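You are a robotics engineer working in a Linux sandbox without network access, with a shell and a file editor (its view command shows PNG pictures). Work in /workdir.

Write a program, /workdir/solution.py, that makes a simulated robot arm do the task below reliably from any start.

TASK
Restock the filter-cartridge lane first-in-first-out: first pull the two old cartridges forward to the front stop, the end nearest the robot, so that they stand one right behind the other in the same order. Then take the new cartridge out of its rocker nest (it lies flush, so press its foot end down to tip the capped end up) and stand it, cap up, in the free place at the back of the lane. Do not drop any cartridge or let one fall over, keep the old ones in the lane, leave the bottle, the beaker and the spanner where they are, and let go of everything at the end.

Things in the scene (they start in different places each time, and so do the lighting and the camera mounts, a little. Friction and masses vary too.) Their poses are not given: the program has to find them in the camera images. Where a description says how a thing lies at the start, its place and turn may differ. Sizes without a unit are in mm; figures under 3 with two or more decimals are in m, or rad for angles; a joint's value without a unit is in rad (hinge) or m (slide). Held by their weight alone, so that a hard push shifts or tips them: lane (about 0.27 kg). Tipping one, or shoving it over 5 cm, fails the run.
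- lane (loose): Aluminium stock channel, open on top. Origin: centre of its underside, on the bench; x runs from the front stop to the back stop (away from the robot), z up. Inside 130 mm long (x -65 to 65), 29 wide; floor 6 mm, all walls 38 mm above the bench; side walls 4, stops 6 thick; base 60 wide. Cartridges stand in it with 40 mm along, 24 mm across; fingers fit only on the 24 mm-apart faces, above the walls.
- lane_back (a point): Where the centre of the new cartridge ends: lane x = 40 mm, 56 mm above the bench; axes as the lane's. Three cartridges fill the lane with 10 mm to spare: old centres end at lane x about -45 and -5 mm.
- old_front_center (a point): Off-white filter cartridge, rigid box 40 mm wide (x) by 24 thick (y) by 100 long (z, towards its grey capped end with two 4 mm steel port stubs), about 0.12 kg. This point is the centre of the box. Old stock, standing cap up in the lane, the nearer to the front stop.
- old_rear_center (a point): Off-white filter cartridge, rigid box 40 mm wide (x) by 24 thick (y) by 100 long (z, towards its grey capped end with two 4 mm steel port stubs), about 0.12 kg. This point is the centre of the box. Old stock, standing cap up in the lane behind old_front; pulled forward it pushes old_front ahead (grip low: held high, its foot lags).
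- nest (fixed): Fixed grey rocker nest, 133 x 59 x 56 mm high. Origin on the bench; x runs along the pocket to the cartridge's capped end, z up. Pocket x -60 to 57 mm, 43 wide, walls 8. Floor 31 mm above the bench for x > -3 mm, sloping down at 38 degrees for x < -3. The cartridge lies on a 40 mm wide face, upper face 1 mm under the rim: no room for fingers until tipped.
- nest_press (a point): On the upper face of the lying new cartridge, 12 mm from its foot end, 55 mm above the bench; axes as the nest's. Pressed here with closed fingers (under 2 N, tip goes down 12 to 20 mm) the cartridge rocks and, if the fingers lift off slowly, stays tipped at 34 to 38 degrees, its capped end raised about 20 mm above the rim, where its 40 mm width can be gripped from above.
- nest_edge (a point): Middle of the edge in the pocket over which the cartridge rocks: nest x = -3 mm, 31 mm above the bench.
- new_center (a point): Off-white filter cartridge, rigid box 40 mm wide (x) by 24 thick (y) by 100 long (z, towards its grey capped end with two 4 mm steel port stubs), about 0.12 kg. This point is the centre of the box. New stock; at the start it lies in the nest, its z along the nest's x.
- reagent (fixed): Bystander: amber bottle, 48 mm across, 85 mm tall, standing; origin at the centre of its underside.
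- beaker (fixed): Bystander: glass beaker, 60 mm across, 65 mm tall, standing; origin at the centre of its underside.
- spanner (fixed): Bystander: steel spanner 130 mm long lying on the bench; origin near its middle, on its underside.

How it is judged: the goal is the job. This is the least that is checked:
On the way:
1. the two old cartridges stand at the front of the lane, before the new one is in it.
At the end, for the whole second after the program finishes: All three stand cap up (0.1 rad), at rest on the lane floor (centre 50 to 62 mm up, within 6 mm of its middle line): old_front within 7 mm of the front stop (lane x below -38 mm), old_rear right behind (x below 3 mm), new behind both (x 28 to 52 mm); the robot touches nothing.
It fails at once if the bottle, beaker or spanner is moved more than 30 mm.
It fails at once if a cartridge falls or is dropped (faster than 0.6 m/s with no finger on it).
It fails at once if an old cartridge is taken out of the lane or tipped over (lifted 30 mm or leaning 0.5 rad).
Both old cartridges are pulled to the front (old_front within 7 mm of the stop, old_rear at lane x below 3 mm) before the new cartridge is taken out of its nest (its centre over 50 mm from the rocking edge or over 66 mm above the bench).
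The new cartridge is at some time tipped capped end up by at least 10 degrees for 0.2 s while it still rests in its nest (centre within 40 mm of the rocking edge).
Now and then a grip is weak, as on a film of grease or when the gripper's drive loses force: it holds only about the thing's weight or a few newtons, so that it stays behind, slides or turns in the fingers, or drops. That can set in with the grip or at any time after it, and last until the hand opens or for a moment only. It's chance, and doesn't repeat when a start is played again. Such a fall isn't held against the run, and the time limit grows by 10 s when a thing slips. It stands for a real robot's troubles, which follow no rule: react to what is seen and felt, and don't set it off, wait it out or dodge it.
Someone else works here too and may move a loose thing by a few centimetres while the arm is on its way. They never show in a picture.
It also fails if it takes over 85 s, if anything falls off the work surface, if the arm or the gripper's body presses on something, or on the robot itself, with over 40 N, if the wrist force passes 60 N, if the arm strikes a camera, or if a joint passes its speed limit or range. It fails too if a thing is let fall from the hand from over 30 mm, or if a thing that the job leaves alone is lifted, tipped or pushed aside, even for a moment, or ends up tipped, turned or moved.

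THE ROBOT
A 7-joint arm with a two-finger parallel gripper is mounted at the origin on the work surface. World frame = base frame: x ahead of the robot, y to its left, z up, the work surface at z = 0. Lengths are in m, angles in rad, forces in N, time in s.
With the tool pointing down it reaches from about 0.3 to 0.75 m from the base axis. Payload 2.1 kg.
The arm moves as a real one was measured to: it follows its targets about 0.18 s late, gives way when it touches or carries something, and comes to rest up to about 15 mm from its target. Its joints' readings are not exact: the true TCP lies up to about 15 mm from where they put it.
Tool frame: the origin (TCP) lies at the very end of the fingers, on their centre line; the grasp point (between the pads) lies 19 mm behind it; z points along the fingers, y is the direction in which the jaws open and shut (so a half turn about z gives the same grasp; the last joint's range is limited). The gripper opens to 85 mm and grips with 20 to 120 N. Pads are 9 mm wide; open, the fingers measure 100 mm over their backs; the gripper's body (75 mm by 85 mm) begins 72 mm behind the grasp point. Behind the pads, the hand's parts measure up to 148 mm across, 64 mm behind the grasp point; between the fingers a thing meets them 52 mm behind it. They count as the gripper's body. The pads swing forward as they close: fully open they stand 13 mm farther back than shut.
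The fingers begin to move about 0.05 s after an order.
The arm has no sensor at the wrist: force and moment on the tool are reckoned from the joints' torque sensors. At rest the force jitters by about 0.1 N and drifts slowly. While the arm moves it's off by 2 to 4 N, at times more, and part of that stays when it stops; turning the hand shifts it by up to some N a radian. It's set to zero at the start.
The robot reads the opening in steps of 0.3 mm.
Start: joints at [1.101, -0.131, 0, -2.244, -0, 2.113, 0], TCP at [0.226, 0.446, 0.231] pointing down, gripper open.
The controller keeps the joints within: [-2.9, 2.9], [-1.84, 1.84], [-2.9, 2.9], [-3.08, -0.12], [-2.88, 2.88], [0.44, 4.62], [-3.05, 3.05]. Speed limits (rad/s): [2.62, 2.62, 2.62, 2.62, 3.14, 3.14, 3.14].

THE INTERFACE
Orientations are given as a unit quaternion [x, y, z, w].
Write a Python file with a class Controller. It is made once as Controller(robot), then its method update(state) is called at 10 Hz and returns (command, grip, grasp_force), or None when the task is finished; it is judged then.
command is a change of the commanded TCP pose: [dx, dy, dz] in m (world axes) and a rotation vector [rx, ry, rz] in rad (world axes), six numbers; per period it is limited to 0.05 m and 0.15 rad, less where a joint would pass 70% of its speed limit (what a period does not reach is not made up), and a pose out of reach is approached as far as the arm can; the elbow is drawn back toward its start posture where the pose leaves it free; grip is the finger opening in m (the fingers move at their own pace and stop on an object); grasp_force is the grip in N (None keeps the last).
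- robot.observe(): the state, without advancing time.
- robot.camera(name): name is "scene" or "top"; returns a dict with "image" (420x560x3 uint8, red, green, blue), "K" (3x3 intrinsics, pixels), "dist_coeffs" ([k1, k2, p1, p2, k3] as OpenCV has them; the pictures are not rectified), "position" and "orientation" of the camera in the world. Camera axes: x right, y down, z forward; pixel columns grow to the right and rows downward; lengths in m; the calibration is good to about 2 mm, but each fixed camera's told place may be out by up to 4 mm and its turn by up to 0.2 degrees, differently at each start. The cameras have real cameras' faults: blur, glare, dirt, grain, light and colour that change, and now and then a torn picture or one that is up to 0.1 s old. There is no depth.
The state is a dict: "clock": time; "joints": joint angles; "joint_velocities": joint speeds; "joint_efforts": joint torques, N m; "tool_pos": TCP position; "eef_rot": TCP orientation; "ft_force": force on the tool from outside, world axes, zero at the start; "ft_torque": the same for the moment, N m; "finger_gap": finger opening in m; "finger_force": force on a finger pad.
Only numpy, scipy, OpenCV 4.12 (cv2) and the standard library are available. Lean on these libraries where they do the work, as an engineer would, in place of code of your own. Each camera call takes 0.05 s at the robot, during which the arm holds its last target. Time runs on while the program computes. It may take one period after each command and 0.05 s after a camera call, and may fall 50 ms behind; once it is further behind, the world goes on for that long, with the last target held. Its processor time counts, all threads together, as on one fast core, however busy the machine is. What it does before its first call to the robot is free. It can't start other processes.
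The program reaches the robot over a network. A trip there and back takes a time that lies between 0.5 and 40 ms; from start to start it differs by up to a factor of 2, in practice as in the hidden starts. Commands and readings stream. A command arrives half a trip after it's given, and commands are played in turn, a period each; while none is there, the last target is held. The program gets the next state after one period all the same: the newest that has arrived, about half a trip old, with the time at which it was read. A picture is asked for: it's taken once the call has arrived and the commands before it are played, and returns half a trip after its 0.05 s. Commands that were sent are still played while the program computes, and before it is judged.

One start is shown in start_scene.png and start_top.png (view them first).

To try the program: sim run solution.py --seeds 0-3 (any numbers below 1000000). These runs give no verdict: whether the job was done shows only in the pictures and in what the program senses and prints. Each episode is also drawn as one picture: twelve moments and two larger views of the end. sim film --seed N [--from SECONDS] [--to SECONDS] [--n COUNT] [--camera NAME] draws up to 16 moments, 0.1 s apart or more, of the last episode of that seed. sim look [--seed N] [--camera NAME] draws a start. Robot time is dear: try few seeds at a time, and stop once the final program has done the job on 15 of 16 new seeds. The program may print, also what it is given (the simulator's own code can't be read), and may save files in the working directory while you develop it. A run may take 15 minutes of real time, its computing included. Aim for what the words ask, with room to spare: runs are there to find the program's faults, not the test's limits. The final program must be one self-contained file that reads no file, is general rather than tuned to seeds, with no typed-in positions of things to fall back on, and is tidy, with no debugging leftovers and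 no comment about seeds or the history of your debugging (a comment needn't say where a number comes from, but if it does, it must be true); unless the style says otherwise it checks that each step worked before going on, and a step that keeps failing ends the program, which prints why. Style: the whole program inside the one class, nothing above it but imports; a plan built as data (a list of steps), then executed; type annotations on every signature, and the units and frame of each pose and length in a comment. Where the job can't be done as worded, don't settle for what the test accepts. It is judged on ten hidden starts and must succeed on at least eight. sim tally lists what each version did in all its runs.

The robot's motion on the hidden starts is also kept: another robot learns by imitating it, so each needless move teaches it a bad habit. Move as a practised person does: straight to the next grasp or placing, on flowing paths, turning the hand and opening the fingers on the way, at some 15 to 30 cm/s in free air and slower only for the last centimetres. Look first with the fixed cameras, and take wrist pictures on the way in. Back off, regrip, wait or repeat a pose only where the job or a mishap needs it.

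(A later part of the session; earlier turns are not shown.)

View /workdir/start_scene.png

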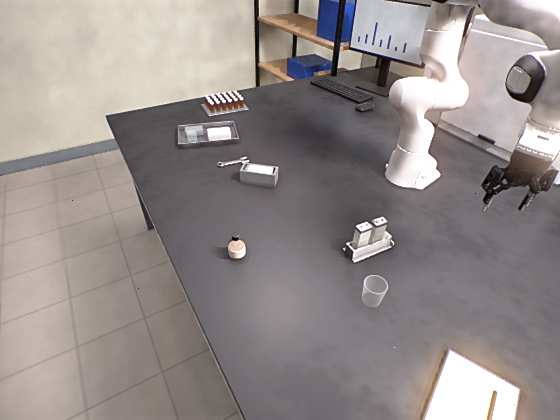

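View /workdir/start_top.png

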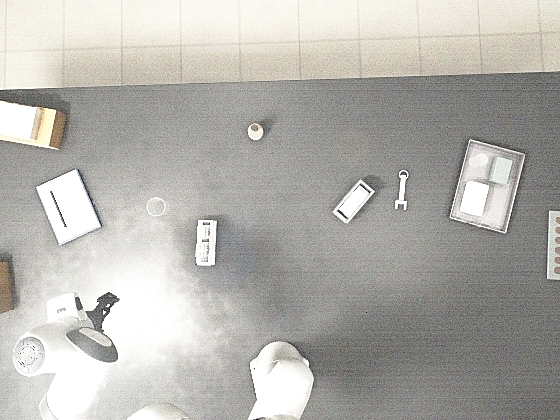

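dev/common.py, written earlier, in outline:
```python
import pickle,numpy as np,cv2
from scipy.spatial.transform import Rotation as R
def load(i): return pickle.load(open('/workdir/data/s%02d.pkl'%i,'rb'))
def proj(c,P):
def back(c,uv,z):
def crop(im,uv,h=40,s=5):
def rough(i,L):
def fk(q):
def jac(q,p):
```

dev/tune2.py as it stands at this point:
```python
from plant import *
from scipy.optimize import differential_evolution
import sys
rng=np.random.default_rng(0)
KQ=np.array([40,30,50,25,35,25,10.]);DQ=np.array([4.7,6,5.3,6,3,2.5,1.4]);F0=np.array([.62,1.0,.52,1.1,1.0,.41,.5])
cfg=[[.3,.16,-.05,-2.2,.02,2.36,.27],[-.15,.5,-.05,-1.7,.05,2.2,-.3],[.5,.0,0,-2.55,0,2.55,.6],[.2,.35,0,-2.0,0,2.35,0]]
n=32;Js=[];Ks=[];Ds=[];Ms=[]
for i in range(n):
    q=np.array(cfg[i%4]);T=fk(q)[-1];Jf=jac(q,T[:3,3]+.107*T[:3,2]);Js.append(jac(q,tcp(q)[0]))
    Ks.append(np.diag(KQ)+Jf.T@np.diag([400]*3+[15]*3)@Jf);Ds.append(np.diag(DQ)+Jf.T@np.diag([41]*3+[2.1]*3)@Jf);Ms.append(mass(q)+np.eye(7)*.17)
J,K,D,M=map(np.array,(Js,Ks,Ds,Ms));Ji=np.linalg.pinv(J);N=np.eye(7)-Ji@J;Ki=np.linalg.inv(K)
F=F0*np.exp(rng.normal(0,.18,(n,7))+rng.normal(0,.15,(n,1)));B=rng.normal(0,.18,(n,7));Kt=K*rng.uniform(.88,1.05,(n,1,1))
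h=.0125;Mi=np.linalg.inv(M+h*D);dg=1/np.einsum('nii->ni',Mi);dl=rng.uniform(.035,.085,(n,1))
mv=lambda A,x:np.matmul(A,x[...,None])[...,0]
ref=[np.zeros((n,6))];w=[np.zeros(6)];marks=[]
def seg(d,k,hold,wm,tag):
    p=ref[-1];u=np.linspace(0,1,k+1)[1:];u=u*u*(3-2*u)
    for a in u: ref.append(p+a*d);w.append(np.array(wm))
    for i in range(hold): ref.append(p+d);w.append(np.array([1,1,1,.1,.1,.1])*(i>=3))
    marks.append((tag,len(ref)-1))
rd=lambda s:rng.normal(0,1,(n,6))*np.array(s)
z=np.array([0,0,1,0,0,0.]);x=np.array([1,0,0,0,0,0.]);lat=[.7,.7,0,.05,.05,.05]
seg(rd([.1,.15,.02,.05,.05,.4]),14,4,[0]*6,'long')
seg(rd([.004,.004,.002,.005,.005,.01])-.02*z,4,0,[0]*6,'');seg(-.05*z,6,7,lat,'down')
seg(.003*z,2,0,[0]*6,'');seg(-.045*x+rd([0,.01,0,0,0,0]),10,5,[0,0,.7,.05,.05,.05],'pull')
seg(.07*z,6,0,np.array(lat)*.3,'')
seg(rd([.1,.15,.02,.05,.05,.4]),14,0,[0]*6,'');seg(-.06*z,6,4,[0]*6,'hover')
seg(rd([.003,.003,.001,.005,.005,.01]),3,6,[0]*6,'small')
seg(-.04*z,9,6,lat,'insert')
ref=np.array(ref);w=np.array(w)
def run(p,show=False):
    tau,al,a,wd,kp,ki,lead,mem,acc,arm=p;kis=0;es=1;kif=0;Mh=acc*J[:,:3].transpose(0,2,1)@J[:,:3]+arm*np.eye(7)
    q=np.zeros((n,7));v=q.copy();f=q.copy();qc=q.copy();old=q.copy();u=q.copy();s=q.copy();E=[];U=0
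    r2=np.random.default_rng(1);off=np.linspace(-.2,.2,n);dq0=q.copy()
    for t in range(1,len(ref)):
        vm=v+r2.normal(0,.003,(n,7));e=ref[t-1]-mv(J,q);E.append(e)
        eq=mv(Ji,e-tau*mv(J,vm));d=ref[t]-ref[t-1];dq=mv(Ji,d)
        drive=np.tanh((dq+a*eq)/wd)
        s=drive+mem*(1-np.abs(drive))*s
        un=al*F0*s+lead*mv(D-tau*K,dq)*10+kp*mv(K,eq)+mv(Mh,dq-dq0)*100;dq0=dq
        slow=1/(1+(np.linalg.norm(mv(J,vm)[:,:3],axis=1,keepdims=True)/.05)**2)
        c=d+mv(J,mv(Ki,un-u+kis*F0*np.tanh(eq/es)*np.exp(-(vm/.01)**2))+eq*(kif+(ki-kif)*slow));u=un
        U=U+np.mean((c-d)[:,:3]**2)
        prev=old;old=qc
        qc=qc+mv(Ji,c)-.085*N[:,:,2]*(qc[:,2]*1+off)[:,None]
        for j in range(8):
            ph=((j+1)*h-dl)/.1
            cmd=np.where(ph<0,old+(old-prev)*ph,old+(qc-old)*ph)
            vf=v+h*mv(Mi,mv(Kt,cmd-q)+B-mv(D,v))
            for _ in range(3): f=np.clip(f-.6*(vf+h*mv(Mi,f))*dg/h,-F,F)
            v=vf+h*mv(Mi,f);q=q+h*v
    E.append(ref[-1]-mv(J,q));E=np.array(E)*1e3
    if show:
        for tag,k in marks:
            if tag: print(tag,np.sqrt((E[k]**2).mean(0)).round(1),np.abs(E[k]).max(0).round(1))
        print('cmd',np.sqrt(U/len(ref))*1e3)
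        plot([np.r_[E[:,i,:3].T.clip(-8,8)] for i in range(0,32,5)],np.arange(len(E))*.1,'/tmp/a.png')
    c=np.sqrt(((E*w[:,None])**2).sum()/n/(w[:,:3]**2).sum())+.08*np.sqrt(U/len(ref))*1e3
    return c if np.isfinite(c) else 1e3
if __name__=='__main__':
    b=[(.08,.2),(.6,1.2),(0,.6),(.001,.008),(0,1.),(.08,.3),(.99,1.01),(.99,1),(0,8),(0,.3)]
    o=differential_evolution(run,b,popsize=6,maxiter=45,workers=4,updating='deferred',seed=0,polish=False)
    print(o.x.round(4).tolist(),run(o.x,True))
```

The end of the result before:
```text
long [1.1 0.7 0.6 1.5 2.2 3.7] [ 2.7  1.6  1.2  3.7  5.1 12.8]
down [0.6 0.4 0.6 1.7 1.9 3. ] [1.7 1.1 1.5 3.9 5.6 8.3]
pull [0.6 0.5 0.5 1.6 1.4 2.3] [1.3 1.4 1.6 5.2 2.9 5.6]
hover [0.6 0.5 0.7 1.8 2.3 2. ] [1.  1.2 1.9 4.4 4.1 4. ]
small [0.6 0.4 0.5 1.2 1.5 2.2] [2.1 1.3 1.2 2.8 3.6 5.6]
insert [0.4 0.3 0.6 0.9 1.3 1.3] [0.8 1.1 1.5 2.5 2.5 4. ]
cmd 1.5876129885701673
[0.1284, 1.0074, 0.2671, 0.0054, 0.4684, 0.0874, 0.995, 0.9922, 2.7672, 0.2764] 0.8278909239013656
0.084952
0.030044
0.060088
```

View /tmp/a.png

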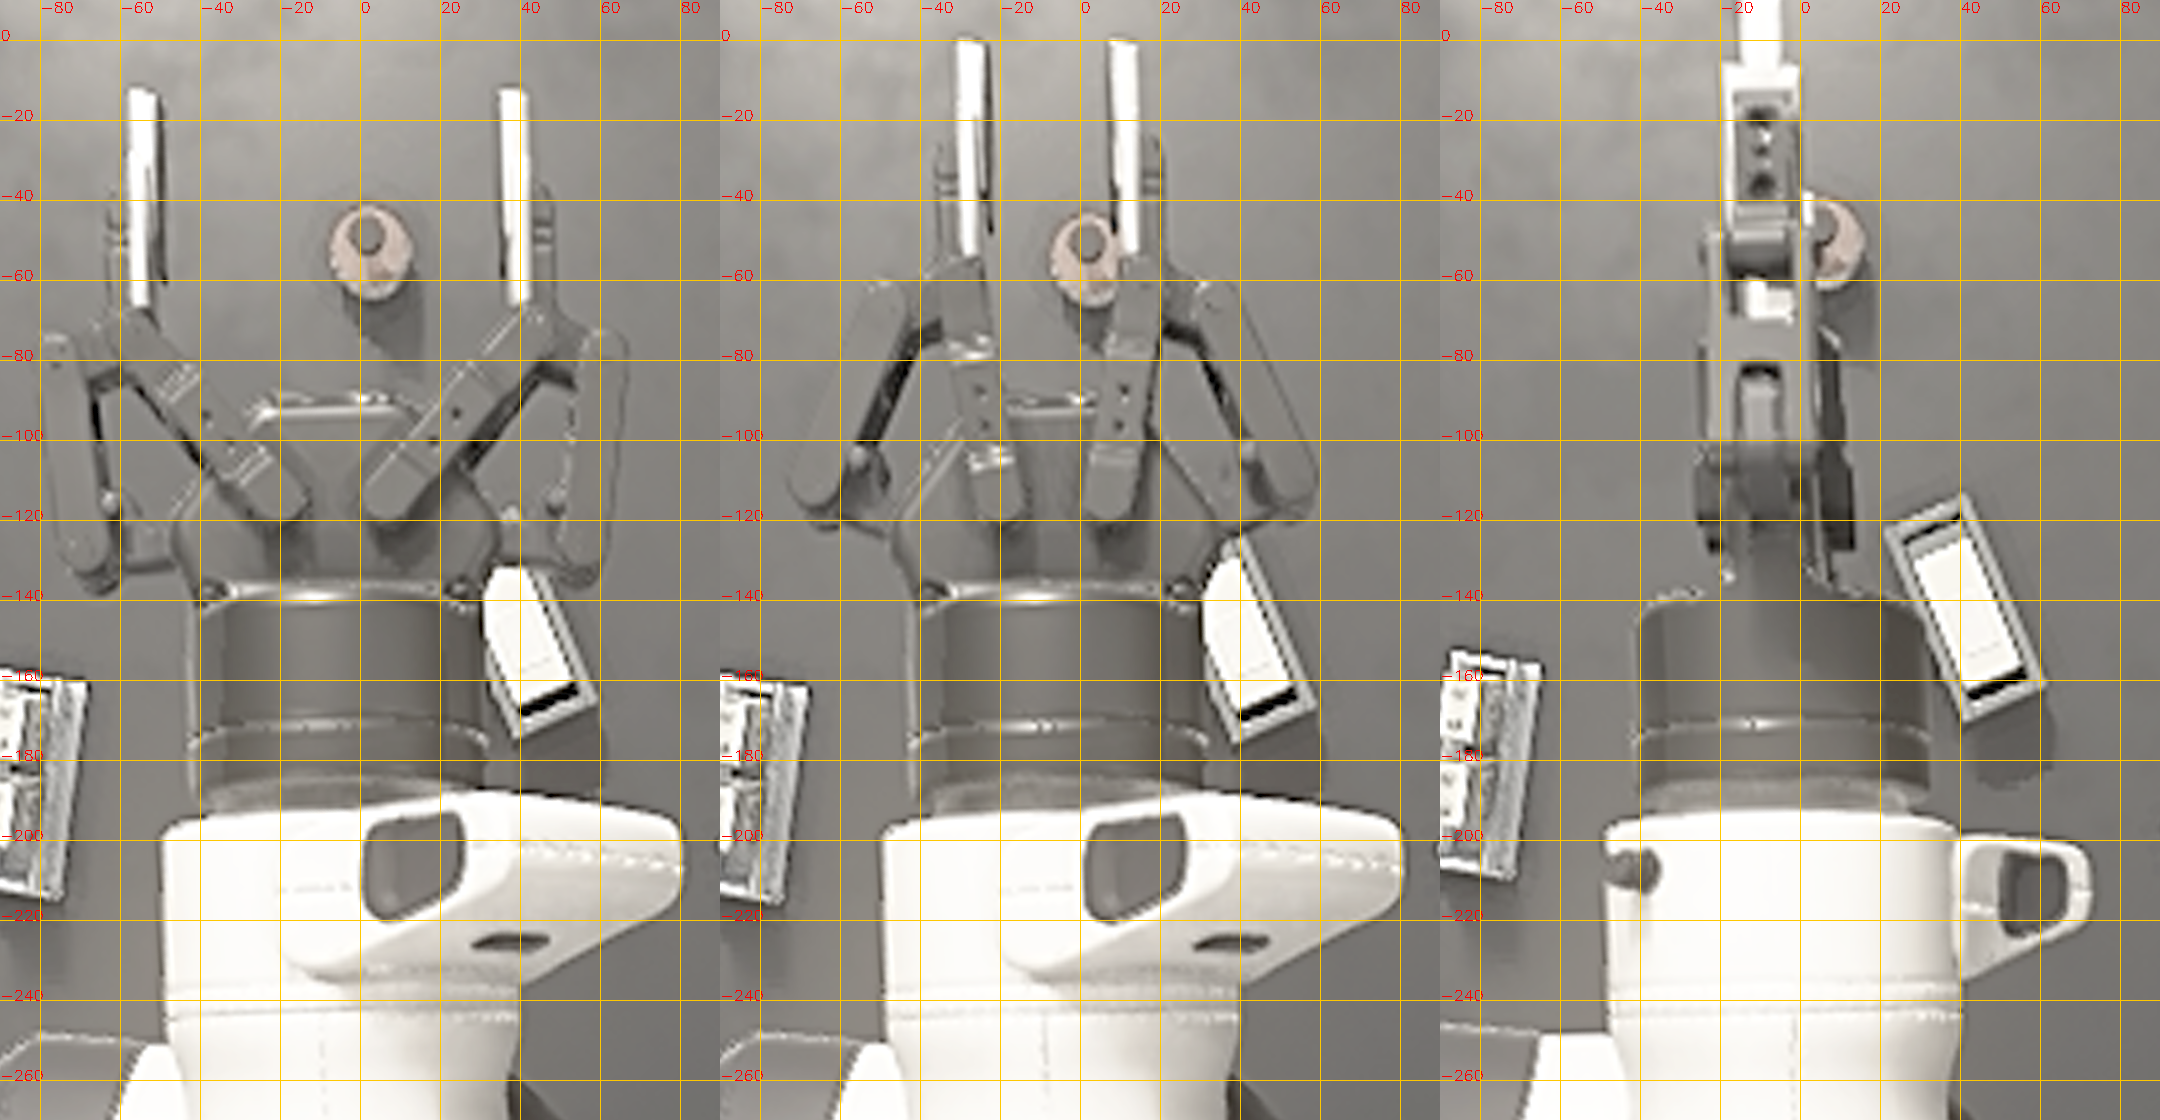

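```bash
cd /workdir/dev; cat > vis.py <<'E'
from typing import Any, Iterator

import cv2
import numpy as np
from scipy import sparse
from scipy.spatial.transform import Rotation


class Vis:
    # Modified Denavit-Hartenberg rows of the arm: a (m), d (m), alpha (rad).
    LINKS = ((0, .333, 0), (0, 0, -np.pi / 2), (0, .316, np.pi / 2), (.0825, 0, np.pi / 2),
             (-.0825, .384, -np.pi / 2), (0, 0, np.pi / 2), (.088, 0, np.pi / 2))
    TOOL_LENGTH = .2984  # m, from the last joint's origin to the TCP
    CAMERAS = ("scene", "top")
    FRAMES = CAMERAS + ("hand", "lane", "front", "rear", "nest", "new")
    SLOT = {name: slice(6 * i, 6 * i + 6) for i, name in enumerate(FRAMES)}
    JOINTS = slice(48, 55)
    SHADES = {"hidden": 0., "black": -.5, "white": 2., "steel": .6, "disc": .4, "alu": 1., "inside": .4,
              "shell": 2., "cap": 1., "grey": .8, "pit": -.5}
    G = dict(py=13.2, pz=-114., vy=37., vz=43., sw=12., sx=19., dy=30.6, dz=-121., cy=31.5, cz=-5., cw=12., cx=13.5, ey=36.6, ez=42.,
             palmx=14., palmz=-90., basez=-139., baser=37.5, wz=-195., wr=44., fx=7.5, rz=-37., ry=56.,
             gr=96., gw0=34., gw1=30., gz0=-235., gz1=-217., gz2=-199., gz3=-195.,
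             discx=0., discy=0., discz=-380., discr=34., disct=0., collar=38., neck=45., neckz=-350., cap=8., base=6.)

    def __init__(self) -> None:
        self.pose = {name: np.eye(4) for name in self.FRAMES}
        self.parent = {"front": "lane", "rear": "lane", "new": "nest"}
        self.offsets = np.zeros(7)
        self.cov = np.eye(55) * 1e-12
        self.cov[self.JOINTS, self.JOINTS] = np.eye(7) * .008 ** 2
        self.known = {"hand"}
        self.lens = {}
        for name in self.CAMERAS:
            self._loosen(name, [.0025] * 3 + [.002] * 3)
        self._loosen("hand", [.001] * 3 + [.002] * 3)
        self.shapes = self._thing_shapes()

    @staticmethod
    def _tf(position: Any = (0, 0, 0), rotvec: Any = (0, 0, 0)) -> np.ndarray:
        pose = np.eye(4)
        pose[:3, :3] = cv2.Rodrigues(np.array(rotvec, float))[0]
        pose[:3, 3] = position
        return pose

    @staticmethod
    def _apply(pose: np.ndarray, points: Any) -> np.ndarray:
        return np.asarray(points) @ pose[:3, :3].T + pose[:3, 3]

    @staticmethod
    def _adjoint(pose: np.ndarray) -> np.ndarray:
        x, y, z = pose[:3, 3]
        out = np.zeros((6, 6))
        out[:3, :3] = out[3:, 3:] = pose[:3, :3]
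        out[:3, 3:] = np.array([[0, -z, y], [z, 0, -x], [-y, x, 0]]) @ pose[:3, :3]
        return out

    def _links(self, joints: np.ndarray) -> np.ndarray:
        pose, out = np.eye(4), []
        for (a, d, alpha), angle in zip(self.LINKS, joints):
            pose = pose @ self._tf((a, 0, 0), (alpha, 0, 0)) @ self._tf((0, 0, d), (0, 0, angle))
            out.append(pose)
        return np.array(out + [pose @ self._tf((0, 0, self.TOOL_LENGTH))])

    def _frame(self, name: str) -> tuple[np.ndarray, np.ndarray]:
        base, jacobian = np.eye(4), np.zeros((6, len(self.cov)))
        if name == "hand":
            links = self._links(self.state["joints"] + self.offsets)
            base, axes = links[7], links[:7, :3, 2]
            jacobian[:, self.JOINTS] = np.hstack([np.cross(links[:7, :3, 3], axes), axes]).T
        elif self.parent.get(name):
            base, jacobian = self._frame(self.parent[name])
        pose = base @ self.pose[name]
        jacobian[:, self.SLOT[name]] = self._adjoint(pose)
        return pose, jacobian

    def _where(self, name: str) -> np.ndarray:
        return self._frame(name)[0]

    def _loosen(self, name: str, sigmas: Any) -> None:
        self.cov[self.SLOT[name], self.SLOT[name]] += np.diag(np.square(sigmas))

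    def _shift(self, step: np.ndarray) -> None:
        self.offsets = self.offsets + step[self.JOINTS]
        self.pose = {name: pose @ self._tf(*step[self.SLOT[name]].reshape(2, 3)) for name, pose in self.pose.items()}

    # ---------------------------------------------------------------- shapes
    @staticmethod
    def _solid(material: str, first: Any, second: Any) -> dict:
        count = len(first)
        points = np.vstack([first, second]) / 1000
        ring = np.arange(count)
        after = np.roll(ring, -1)
        sides = np.stack([ring, after, after + count, ring + count], 1)
        corners = points[np.vstack([sides[:, :3], np.array([0, count // 3, 2 * count // 3]) + [[0], [count]]])]
        normals = np.cross(corners[:, 1] - corners[:, 0], corners[:, 2] - corners[:, 0])
        normals /= np.linalg.norm(normals, axis=1, keepdims=True)
        normals *= np.sign(np.sum(normals * (corners[:, 0] - points.mean(0)), 1, keepdims=True))
        return {"material": material, "points": points, "faces": [*sides, ring, ring + count],
                "normals": normals, "anchors": corners[:, 0]}

    def _slab(self, material: str, x0: float, x1: float, outline: Any) -> dict:
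        return self._solid(material, *[[(x, y, z) for y, z in outline] for x in (x0, x1)])

    def _box(self, material: str, x0: float, x1: float, y0: float, y1: float, z0: float, z1: float) -> dict:
        return self._slab(material, x0, x1, [(y0, z0), (y1, z0), (y1, z1), (y0, z1)])

    def _rod(self, material: str, start: Any, end: Any, radius: float, end_radius: float = 0, sides: int = 18) -> dict:
        across = np.linalg.svd(np.subtract([end], [start]))[2][1:]
        angles = np.arange(sides) * 2 * np.pi / sides
        ring = np.stack([np.cos(angles), np.sin(angles)], 1) @ across
        return self._solid(material, start + ring * radius, end + ring * (end_radius or radius))

    def _thing_shapes(self) -> dict[str, list]:
        g = self.G
        cartridge = [self._box("shell", -20, 20, -12, 12, -50, 50 - g['cap']), self._box("cap", -20, 20, -12, 12, 50 - g['cap'], 50)]
        cartridge += [self._box("steel", x - 2.5, x + 2.5, -2.5, 2.5, 50, 54) for x in (-10, 10)]
        lane = [self._box("alu", -71, 71, -30, 30, 0, g['base']), self._box("inside", -65, 65, -14.5, 14.5, 5, 6.5)]
        nest = [self._box("pit", -60, 57, -21.5, 21.5, 30, 53)]
        for side in (-1, 1):
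            lane += [self._box("alu", -71, 71, side * 14.5, side * 18.5, 6, 38),
                     self._box("inside", -65, 65, side * 14.2, side * 14.5, 6, 37),
                     self._box("alu", side * 65, side * 71, -14.5, 14.5, 6, 38),
                     self._box("inside", side * 64.7, side * 65, -14.5, 14.5, 6, 37)]
            nest += [self._box("grey", -68, 65, side * 21.5, side * 29.5, 0, 56),
                     self._box("grey", side * 58.5 - 1.5, side * 66.5 - 1.5, -21.5, 21.5, 0, 56)]
        return {"lane": lane, "nest": nest, "front": cartridge, "rear": cartridge, "new": cartridge}

    def _hand_shape(self) -> list[dict]:
        g = self.G
        half = 500 * self.state["finger_gap"]
        link = complex(g['vy'], g['vz'])
        across = link.real + half - 42.5
        swung = complex(across, np.sqrt(abs(link) ** 2 - across ** 2))
        turn, slide = swung / link, swung - link
        inner, outer = complex(g['py'], g['pz']), complex(g['dy'], g['dz'])
        knuckle, joint = outer + complex(g['cy'], g['cz']) * turn, outer + complex(g['ey'], g['ez']) * turn
        tip = swung.imag - abs(link)
        solids = [self._rod("white", (0, 0, -290), (0, 0, g['wz']), g['wr']),
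                  self._rod("steel", (0, 0, g['wz']), (0, 0, -187), 31.5),
                  self._rod("black", (0, 0, -187), (0, 0, g['basez']), g['baser']),
                  self._slab("black", -g['palmx'], g['palmx'], [(-36, -139), (36, -139), (41, -124), (17, g['palmz']), (-17, g['palmz']), (-41, -124)])]
        for side in (-1, 1):
            for start, end, depth, width in ((inner, inner + swung, g['sx'], g['sw']), (outer, knuckle, 6, 11),
                                             (knuckle, joint, g['cx'], g['cw']), (joint, inner + swung, g['fx'], 12)):
                unit = (end - start) / abs(end - start) * width / 2
                outline = [start + unit * (-.7 + 1j), start + unit * (-.7 - 1j), end + unit * (.7 - 1j), end + unit * (.7 + 1j)]
                solids.append(self._slab("black", -depth, depth, [(side * c.real, c.imag) for c in outline]))
            solids += [self._box("black", -g['fx'], g['fx'], side * (half + 7.5), side * (half + g['ry'] - 42.5), tip - 58, tip + g['rz'] + 13),
                       self._box("steel", -4.5, 4.5, side * (half + 1), side * (half + 7.5), tip - 53, tip),
                       self._box("black", -4.5, 4.5, side * half, side * (half + 1), tip - 48, tip)]
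        diagonal = self._tf(rotvec=(0, 0, np.pi / 4))
        solids.append(self._solid("white", *[self._apply(diagonal, [(r, -w, low), (r, w, low), (r, w, high), (r, -w, high)])
                                             for r, w, low, high in ((28, g['gw0'], g['gz0'], g['gz3']), (g['gr'], g['gw1'], g['gz1'], g['gz2']))]))
        links = self._links(self.state["joints"])
        links = np.linalg.inv(links[7]) @ links
        links[:, :3, 3] *= 1000
        wrist = self._tf(rotvec=(0, 0, -self.state["joints"][6]))
        top = np.array([g['discx'], g['discy'], g['discz']]); ax = np.array([np.sin(g['disct']), 0, -np.cos(g['disct'])])
        solids += [self._rod("disc", *self._apply(wrist, [top - 2 * ax, top]), g['discr']),
                   self._rod("white", *self._apply(wrist, [top - 30 * ax, top - ax]), g['neck'], g['collar']),
                   self._rod("hidden", (0, 0, g['neckz']), (0, 0, -262), 50, sides=8),
                   self._rod("hidden", *self._apply(wrist, [(-30, 0, -298), (-140, 0, -298)]), 62, sides=8),
                   self._rod("hidden", *self._apply(links[5], [(0, 0, -130), (0, 0, 75)]), 62, sides=8),
                   self._rod("hidden", self._apply(links[4], (0, 45, 0)), links[3, :3, 3], 75, 90, sides=8),
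                   self._rod("hidden", links[3, :3, 3], links[1, :3, 3], 95, sides=8)]
        return solids

    # ---------------------------------------------------------------- pictures
    def _view(self, name: str, shots: list[dict]) -> dict:
        shot = shots[0]
        if name not in self.lens:
            self.lens[name] = cv2.initUndistortRectifyMap(shot["K"], shot["dist_coeffs"], None, shot["K"],
                                                          shot["image"].shape[1::-1], cv2.CV_32FC1)
            self.pose[name] = self._tf(shot["position"], Rotation.from_quat(shot["orientation"]).as_rotvec())
        greys = [cv2.cvtColor(s["image"], cv2.COLOR_RGB2GRAY).astype(np.float32) for s in shots]
        grey = cv2.remap(np.mean(greys, 0), *self.lens[name], cv2.INTER_CUBIC, borderMode=cv2.BORDER_REPLICATE)
        grey = np.sqrt(np.maximum(grey, 0) + 10)
        return {"name": name, "K": shot["K"], "grey": grey, "detail": self._band(grey), "edges": self._edges(grey)}

    @staticmethod
    def _band(image: np.ndarray) -> np.ndarray:
        return cv2.GaussianBlur(image, (5, 5), .9) - cv2.blur(image, (9, 9))

    @staticmethod
    def _edges(image: np.ndarray, floor: float = 0) -> np.ndarray:
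        smooth = cv2.GaussianBlur(image, (5, 5), .8)
        gx, gy = cv2.Sobel(smooth, -1, 1, 0), cv2.Sobel(smooth, -1, 0, 1)
        power = gx * gx + gy * gy
        power += floor or 4 * float(np.median(power[::5, ::5])) + 1
        return cv2.merge([(gx * gx - gy * gy) / power, 2 * gx * gy / power])

    def _window(self, view: dict, names: tuple, margin: int) -> tuple[np.ndarray, np.ndarray]:
        to_camera = np.linalg.inv(self.pose[view["name"]])
        points = np.vstack([self._apply(to_camera @ self._where(name), np.vstack(
            [s["points"] for s in self.shapes[name] if s["material"] != "hidden"])) for name in names]) @ view["K"].T
        pixels = points[:, :2] / points[:, 2:]
        size = np.array(view["grey"].shape[::-1])
        low = np.clip(pixels.min(0).astype(int) - margin, 0, size - 16)
        return low, np.clip(pixels.max(0).astype(int) + margin + 1, low + 16, size)

    def _render(self, view: dict, low: np.ndarray, high: np.ndarray, fine: int) -> dict:
        size = (high - low) * fine
        lens = np.array([[fine, 0, (.5 - low[0]) * fine - .5], [0, fine, (.5 - low[1]) * fine - .5], [0, 0, 1]]) @ view["K"]
        rays = np.linalg.inv(lens)
        label, near = np.zeros(size[::-1], np.int32), np.zeros(size[::-1], np.float32)
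        faces = [("", "", np.zeros(3))]
        for name in sorted(self.known):
            pose = np.linalg.inv(self.pose[view["name"]]) @ self._where(name)
            for solid in self.shapes[name]:
                points = self._apply(pose, solid["points"]) @ lens.T
                pixels = points[:, :2] / points[:, 2:]
                (u0, v0), (u1, v1) = np.maximum(pixels.min(0).astype(int), 0), np.minimum(pixels.max(0).astype(int) + 2, size)
                if u1 <= u0 or v1 <= v0:
                    continue
                normals = solid["normals"] @ pose[:3, :3].T
                distances = np.sum(normals * self._apply(pose, solid["anchors"]), 1)
                corners = np.rint((pixels - (u0, v0)) * 16).astype(np.int32)
                patch = np.zeros((v1 - v0, u1 - u0), np.uint8)
                seen = np.flatnonzero(distances < -1e-3)
                for number, face in enumerate(seen, 1):
                    cv2.fillConvexPoly(patch, corners[solid["faces"][face]], number, shift=4)
                planes = np.zeros((3, 256), np.float32)
                planes[:, 1:len(seen) + 1] = (normals[seen] @ rays / distances[seen, None]).T
                a, b, c = (cv2.LUT(patch, row) for row in planes)
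                closeness = a * np.arange(u0, u1, dtype=np.float32) + b * np.arange(v0, v1, dtype=np.float32)[:, None] + c
                closeness = np.minimum(closeness, np.float32(1 / points[:, 2].min()))
                front = closeness > near[v0:v1, u0:u1]
                np.copyto(near[v0:v1, u0:u1], closeness, where=front)
                np.add(patch, np.int32(len(faces) - 1), out=label[v0:v1, u0:u1], where=front)
                faces += [(name, solid["material"], normal) for normal in normals[seen]]
        owner, material, normal = map(np.array, zip(*faces))
        return {"label": label, "near": near, "rays": rays, "owner": owner, "material": material, "normal": normal}

    def _compare(self, view: dict, names: tuple) -> dict:
        fine = 3
        low, high = self._window(view, names, 5)
        width, height = high - low
        drawn = self._render(view, low, high, fine)
        label, near, material = drawn["label"], drawn["near"], drawn["material"]
        cells = label.reshape(height, fine, width, fine).transpose(0, 2, 1, 3).ravel()
        cover = sparse.csr_array((np.full(cells.size, 1 / fine ** 2, np.float32), cells, np.arange(0, cells.size + 1, fine ** 2)),
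                                 (width * height, len(material)))
        lighting = np.c_[np.ones(len(material)), drawn["normal"]]
        basis = np.hstack([lighting * (material == kind)[:, None] for kind in np.unique(material)]).astype(np.float32)
        layers = self._band((cover @ basis).reshape(height, width, -1)).reshape(width * height, -1)
        hidden = cv2.dilate((cover @ (material == "hidden")).reshape(height, width), np.ones((5, 5))) > 0
        own = cv2.dilate((cover @ np.isin(drawn["owner"], names)).reshape(height, width), np.ones((5, 5))) > 0
        mask = (own & ~hidden).astype(np.float32)
        mask[:2] = mask[-2:] = mask[:, :2] = mask[:, -2:] = 0
        detail = view["detail"][low[1]:high[1], low[0]:high[0]]
        weight = mask
        for _ in range(2):
            weighted = layers.T * weight.ravel()
            shades = np.linalg.solve(weighted @ layers + .02 * np.eye(len(weighted)), weighted @ detail.ravel()).astype(np.float32)
            error = detail - (layers @ shades).reshape(height, width)
            spread = float(np.sum(mask * error ** 2) / (mask.sum() + 1)) + 1e-4
            weight = mask / (.3 + .7 * cv2.GaussianBlur(error ** 2, (9, 9), 2) / spread)
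        shade = basis @ shades
        flow = np.zeros((height * width, len(names), 6), np.float32)
        index = np.array([names.index(o) if o in names else -1 for o in drawn["owner"]])
        poses = np.array([np.linalg.inv(self.pose[view["name"]]) @ self._where(name) for name in names])
        for axis, (du, dv) in enumerate(((1, 0), (0, 1))):
            v, u = np.nonzero(label[:label.shape[0] - dv, :label.shape[1] - du] != label[dv:, du:])
            first, second = label[v, u], label[v + dv, u + du]
            body = index[np.where(near[v, u] > near[v + dv, u + du], first, second)]
            closeness = np.maximum(near[v, u], near[v + dv, u + du])
            ray = np.c_[u, v, np.ones(len(u))] @ drawn["rays"].T
            gain = (shade[first] - shade[second]) * view["K"][axis, axis] * closeness / fine * (body >= 0)
            push = (np.eye(3)[axis] - ray[:, axis:axis + 1] * (0, 0, 1)) * gain[:, None]
            twist = np.hstack([push, np.cross(ray / closeness[:, None] - poses[body, :3, 3], push)])
            twist = (twist.reshape(-1, 2, 3) @ poses[body, :3, :3]).reshape(-1, 6) / 2
            np.add.at(flow, (v // fine * width + u // fine, body), twist)
            np.add.at(flow, ((v + dv) // fine * width + (u + du) // fine, body), twist)
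        flow = self._band(flow.reshape(height, width, -1)).reshape(height * width, -1)
        weighted = flow.T * (weight.ravel() / spread / 12)
        info, pull = (weighted @ flow).astype(float), weighted @ error.ravel()
        doubt = np.linalg.inv(np.eye(len(info)) + info * np.tile([.0004 ** 2] * 3 + [.004 ** 2] * 3, len(names)))
        camera = self._frame(view["name"])[1]
        chain = np.vstack([self._adjoint(np.linalg.inv(pose)) @ (jacobian - camera) for pose, jacobian in map(self._frame, names)])
        self.dbg = (low, high, (cover @ shade).reshape(height, width), detail, error, weight, label)
        return {"info": chain.T @ doubt @ info @ chain, "pull": chain.T @ doubt @ pull, "area": mask.sum(),
                "match": 1 - spread * mask.sum() / (np.sum(mask * detail ** 2) + 1e-6)}

    def _register(self, tasks: list[tuple[dict, tuple]], rounds: int) -> tuple[np.ndarray, list]:
        total, unit = np.zeros(len(self.cov)), np.eye(len(self.cov))
        for _ in range(rounds):
            fits = [self._compare(*task) for task in tasks]
            info, pull = sum(f["info"] for f in fits), sum(f["pull"] for f in fits)
            gain = np.linalg.inv(unit + self.cov @ info)
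            step = gain @ (self.cov @ pull - total)
            self._shift(step)
            total += step
            if step @ info @ step < 3:
                break
        self.rounds = _ + 1
        cov = gain @ self.cov
        return (cov + cov.T) / 2, [f["match"] for f in fits]

    def _spot(self, view: dict, names: tuple, radius: int) -> tuple[float, np.ndarray]:
        low, high = self._window(view, names, 3)
        drawn = self._render(view, low, high, 2)
        shade = np.array([self.SHADES.get(m, 0) for m in drawn["material"]]) * (1 + .5 * drawn["normal"] @ (.5, -.8, 0))
        layers = np.stack([shade, np.isin(drawn["owner"], names), drawn["material"] == "hidden"], 1).astype(np.float32)
        layers = cv2.resize(layers[drawn["label"]], None, fx=.5, fy=.5, interpolation=cv2.INTER_AREA)
        own, hidden = cv2.split(cv2.dilate(layers, np.ones((5, 5))) .astype(np.float32))[1:]
        template = self._edges(layers[..., 0].copy(), .5) * ((own > 0) & (hidden == 0))[..., None]
        start = np.maximum(low - radius, 0)
        scores = cv2.matchTemplate(view["edges"][start[1]:high[1] + radius, start[0]:high[0] + radius], template, cv2.TM_CCORR)
        _, score, _, peak = cv2.minMaxLoc(scores)
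        return score / (float(np.sum(template ** 2)) + 30), start + peak - low

    def _slide(self, spots: list[tuple[dict, str, np.ndarray]]) -> None:
        rows, shifts = [], []
        for view, name, shift in spots:
            pose, jacobian = self._frame(name)
            camera, moves = self._frame(view["name"])
            centre = self._apply(pose, np.mean([s["points"].mean(0) for s in self.shapes[name] if s["material"] != "hidden"], 0))
            x, y, z = self._apply(np.linalg.inv(camera), centre)
            at_centre = self._adjoint(self._tf(-centre))[:3] @ (jacobian - moves)
            rows.append(view["K"][0, 0] / z * np.array([[1, 0, -x / z], [0, 1, -y / z]]) @ camera[:3, :3].T @ at_centre)
            shifts.append(shift)
        rows = np.vstack(rows)
        self._shift(self.cov @ rows.T @ np.linalg.solve(rows @ self.cov @ rows.T + np.eye(len(rows)), np.hstack(shifts)))
E
cat > t1.py <<'E'
from common import *
from vis import Vis
import time
def panel(V,view,names,s=4,sz=(400,400)):
    f=V._compare(view,names);low,high,S,det,err,w,lab=V.dbg
    g=view['grey'][low[1]:high[1],low[0]:high[0]]**2-10
    up=lambda a:cv2.cvtColor(cv2.resize(np.clip(a,0,255).astype(np.uint8),None,fx=6,fy=6,interpolation=cv2.INTER_CUBIC),8)
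    a=up(255*(np.clip(g,0,255)/255)**.75);L=np.kron(lab,np.ones((2,2),int));e=np.zeros(L.shape,bool);e[1:]|=L[1:]!=L[:-1];e[:,1:]|=L[:,1:]!=L[:,:-1]
    a[e]=a[e]*.5+np.array([0,0,127]);b=up(128+err*(w>0)*60)
    o=np.hstack([a,b]);k=min(2*sz[0]/o.shape[1],sz[1]/o.shape[0]);o=cv2.resize(o,None,fx=k,fy=k,interpolation=cv2.INTER_AREA)
    out=np.zeros((sz[1],2*sz[0],3),np.uint8);out[:o.shape[0],:o.shape[1]]=o[:sz[1],:2*sz[0]]
    cv2.putText(out,'%.2f'%f['match'],(2,14),0,.5,(0,255,0));return out
def grid(ims,n,path='/tmp/a.png'):
    ims=ims+[ims[0]*0]*(-len(ims)%n);cv2.imwrite(path,np.vstack([np.hstack(ims[i:i+n]) for i in range(0,len(ims),n)]))
if __name__=='__main__':
  ims=[]
  for f,idx in(('ex2',[1,2,3,4,5,7]),('ex_0.4595',[0,1,3])):
    log,shots=pickle.load(open(f'../data/{f}.pkl','rb'))
    for i in idx:
        s=shots[i];V=Vis();V.state=s['state'];V.shapes['hand']=V._hand_shape()
        views=[V._view(c,s[c]) for c in V.CAMERAS]
        t=time.time();sp=[V._spot(v,('hand',),14) for v in views];t1=time.time()
        V._slide([(v,'hand',x[1]) for v,x in zip(views,sp) if x[0]>.15])
        cov,m=V._register([(v,('hand',)) for v in views],8)
        print(f,i,sp,m,V.rounds,t1-t,time.time()-t1,(V._where('hand')[:3,3]-V.state['tool_pos'])*1e3)
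        ims+=[panel(V,v,('hand',),sz=(280,330)) for v in views]
  grid(ims,4)
E
export OMP_NUM_THREADS=1 OPENBLAS_NUM_THREADS=1; python3 t1.py
```

View /tmp/a.png

```text
ex2 1 [(0.43961496819802354, array([5, 2])), (0.6734244618257866, array([-3,  4]))] [np.float32(0.26076674), np.float32(0.30540413)] 3 0.01306295394897461 0.07433199882507324 [-11.6931   7.477   -6.6573]
ex2 2 [(0.540676091339713, array([5, 2])), (0.3611245423284042, array([5, 5]))] [np.float32(0.17156506), np.float32(0.24237782)] 3 0.01467752456665039 0.12200808525085449 [-9.3682  1.3838 -6.8768]
ex2 3 [(0.5456176968294906, array([7, 2])), (0.3854771050789543, array([6, 8]))] [np.float32(0.14310616), np.float32(0.127015)] 2 0.01397085189819336 0.07612752914428711 [-11.4293   1.8905  -7.2464]
ex2 4 [(0.6687773988067408, array([4, 3])), (0.6410867209462506, array([-5,  0]))] [np.float32(0.32243907), np.float32(0.14454716)] 2 0.00867772102355957 0.035856008529663086 [-2.8119  8.0479 -7.7693]
ex2 5 [(0.0, array([-14,   0])), (0.4873677790691935, array([-6,  0]))] [np.float32(1.0), np.float32(0.19303274)] 2 0.012915849685668945 0.07466840744018555 [-0.4482  8.7835  0.805 ]
ex2 7 [(0.0, array([-14,   0])), (0.4764347299473065, array([-5,  0]))] [np.float32(1.0), np.float32(0.058093905)] 1 0.012277603149414062 0.03407716751098633 [-0.614   5.5221  0.8013]
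ex_0.4595 0 [(0.5956507563766305, array([0, 2])), (0.35936897432523784, array([-2,  5]))] [np.float32(0.19996679), np.float32(0.19982535)] 2 0.011582136154174805 0.05797696113586426 [-9.7327  2.6465 -3.638 ]
ex_0.4595 1 [(0.4765806715189595, array([3, 2])), (0.5331462521263308, array([-4,  4]))] [np.float32(0.20690352), np.float32(0.2187165)] 2 0.011394023895263672 0.055006980895996094 [-9.4842  5.1937 -3.9211]
ex_0.4595 3 [(0.27584414573165184, array([3, 4])), (0.5568037643823034, array([-9,  5]))] [np.float32(0.11398041), np.float32(0.35859972)] 2 0.009979248046875 0.040535926818847656 [ -9.1969  13.6267 -11.1181]
```

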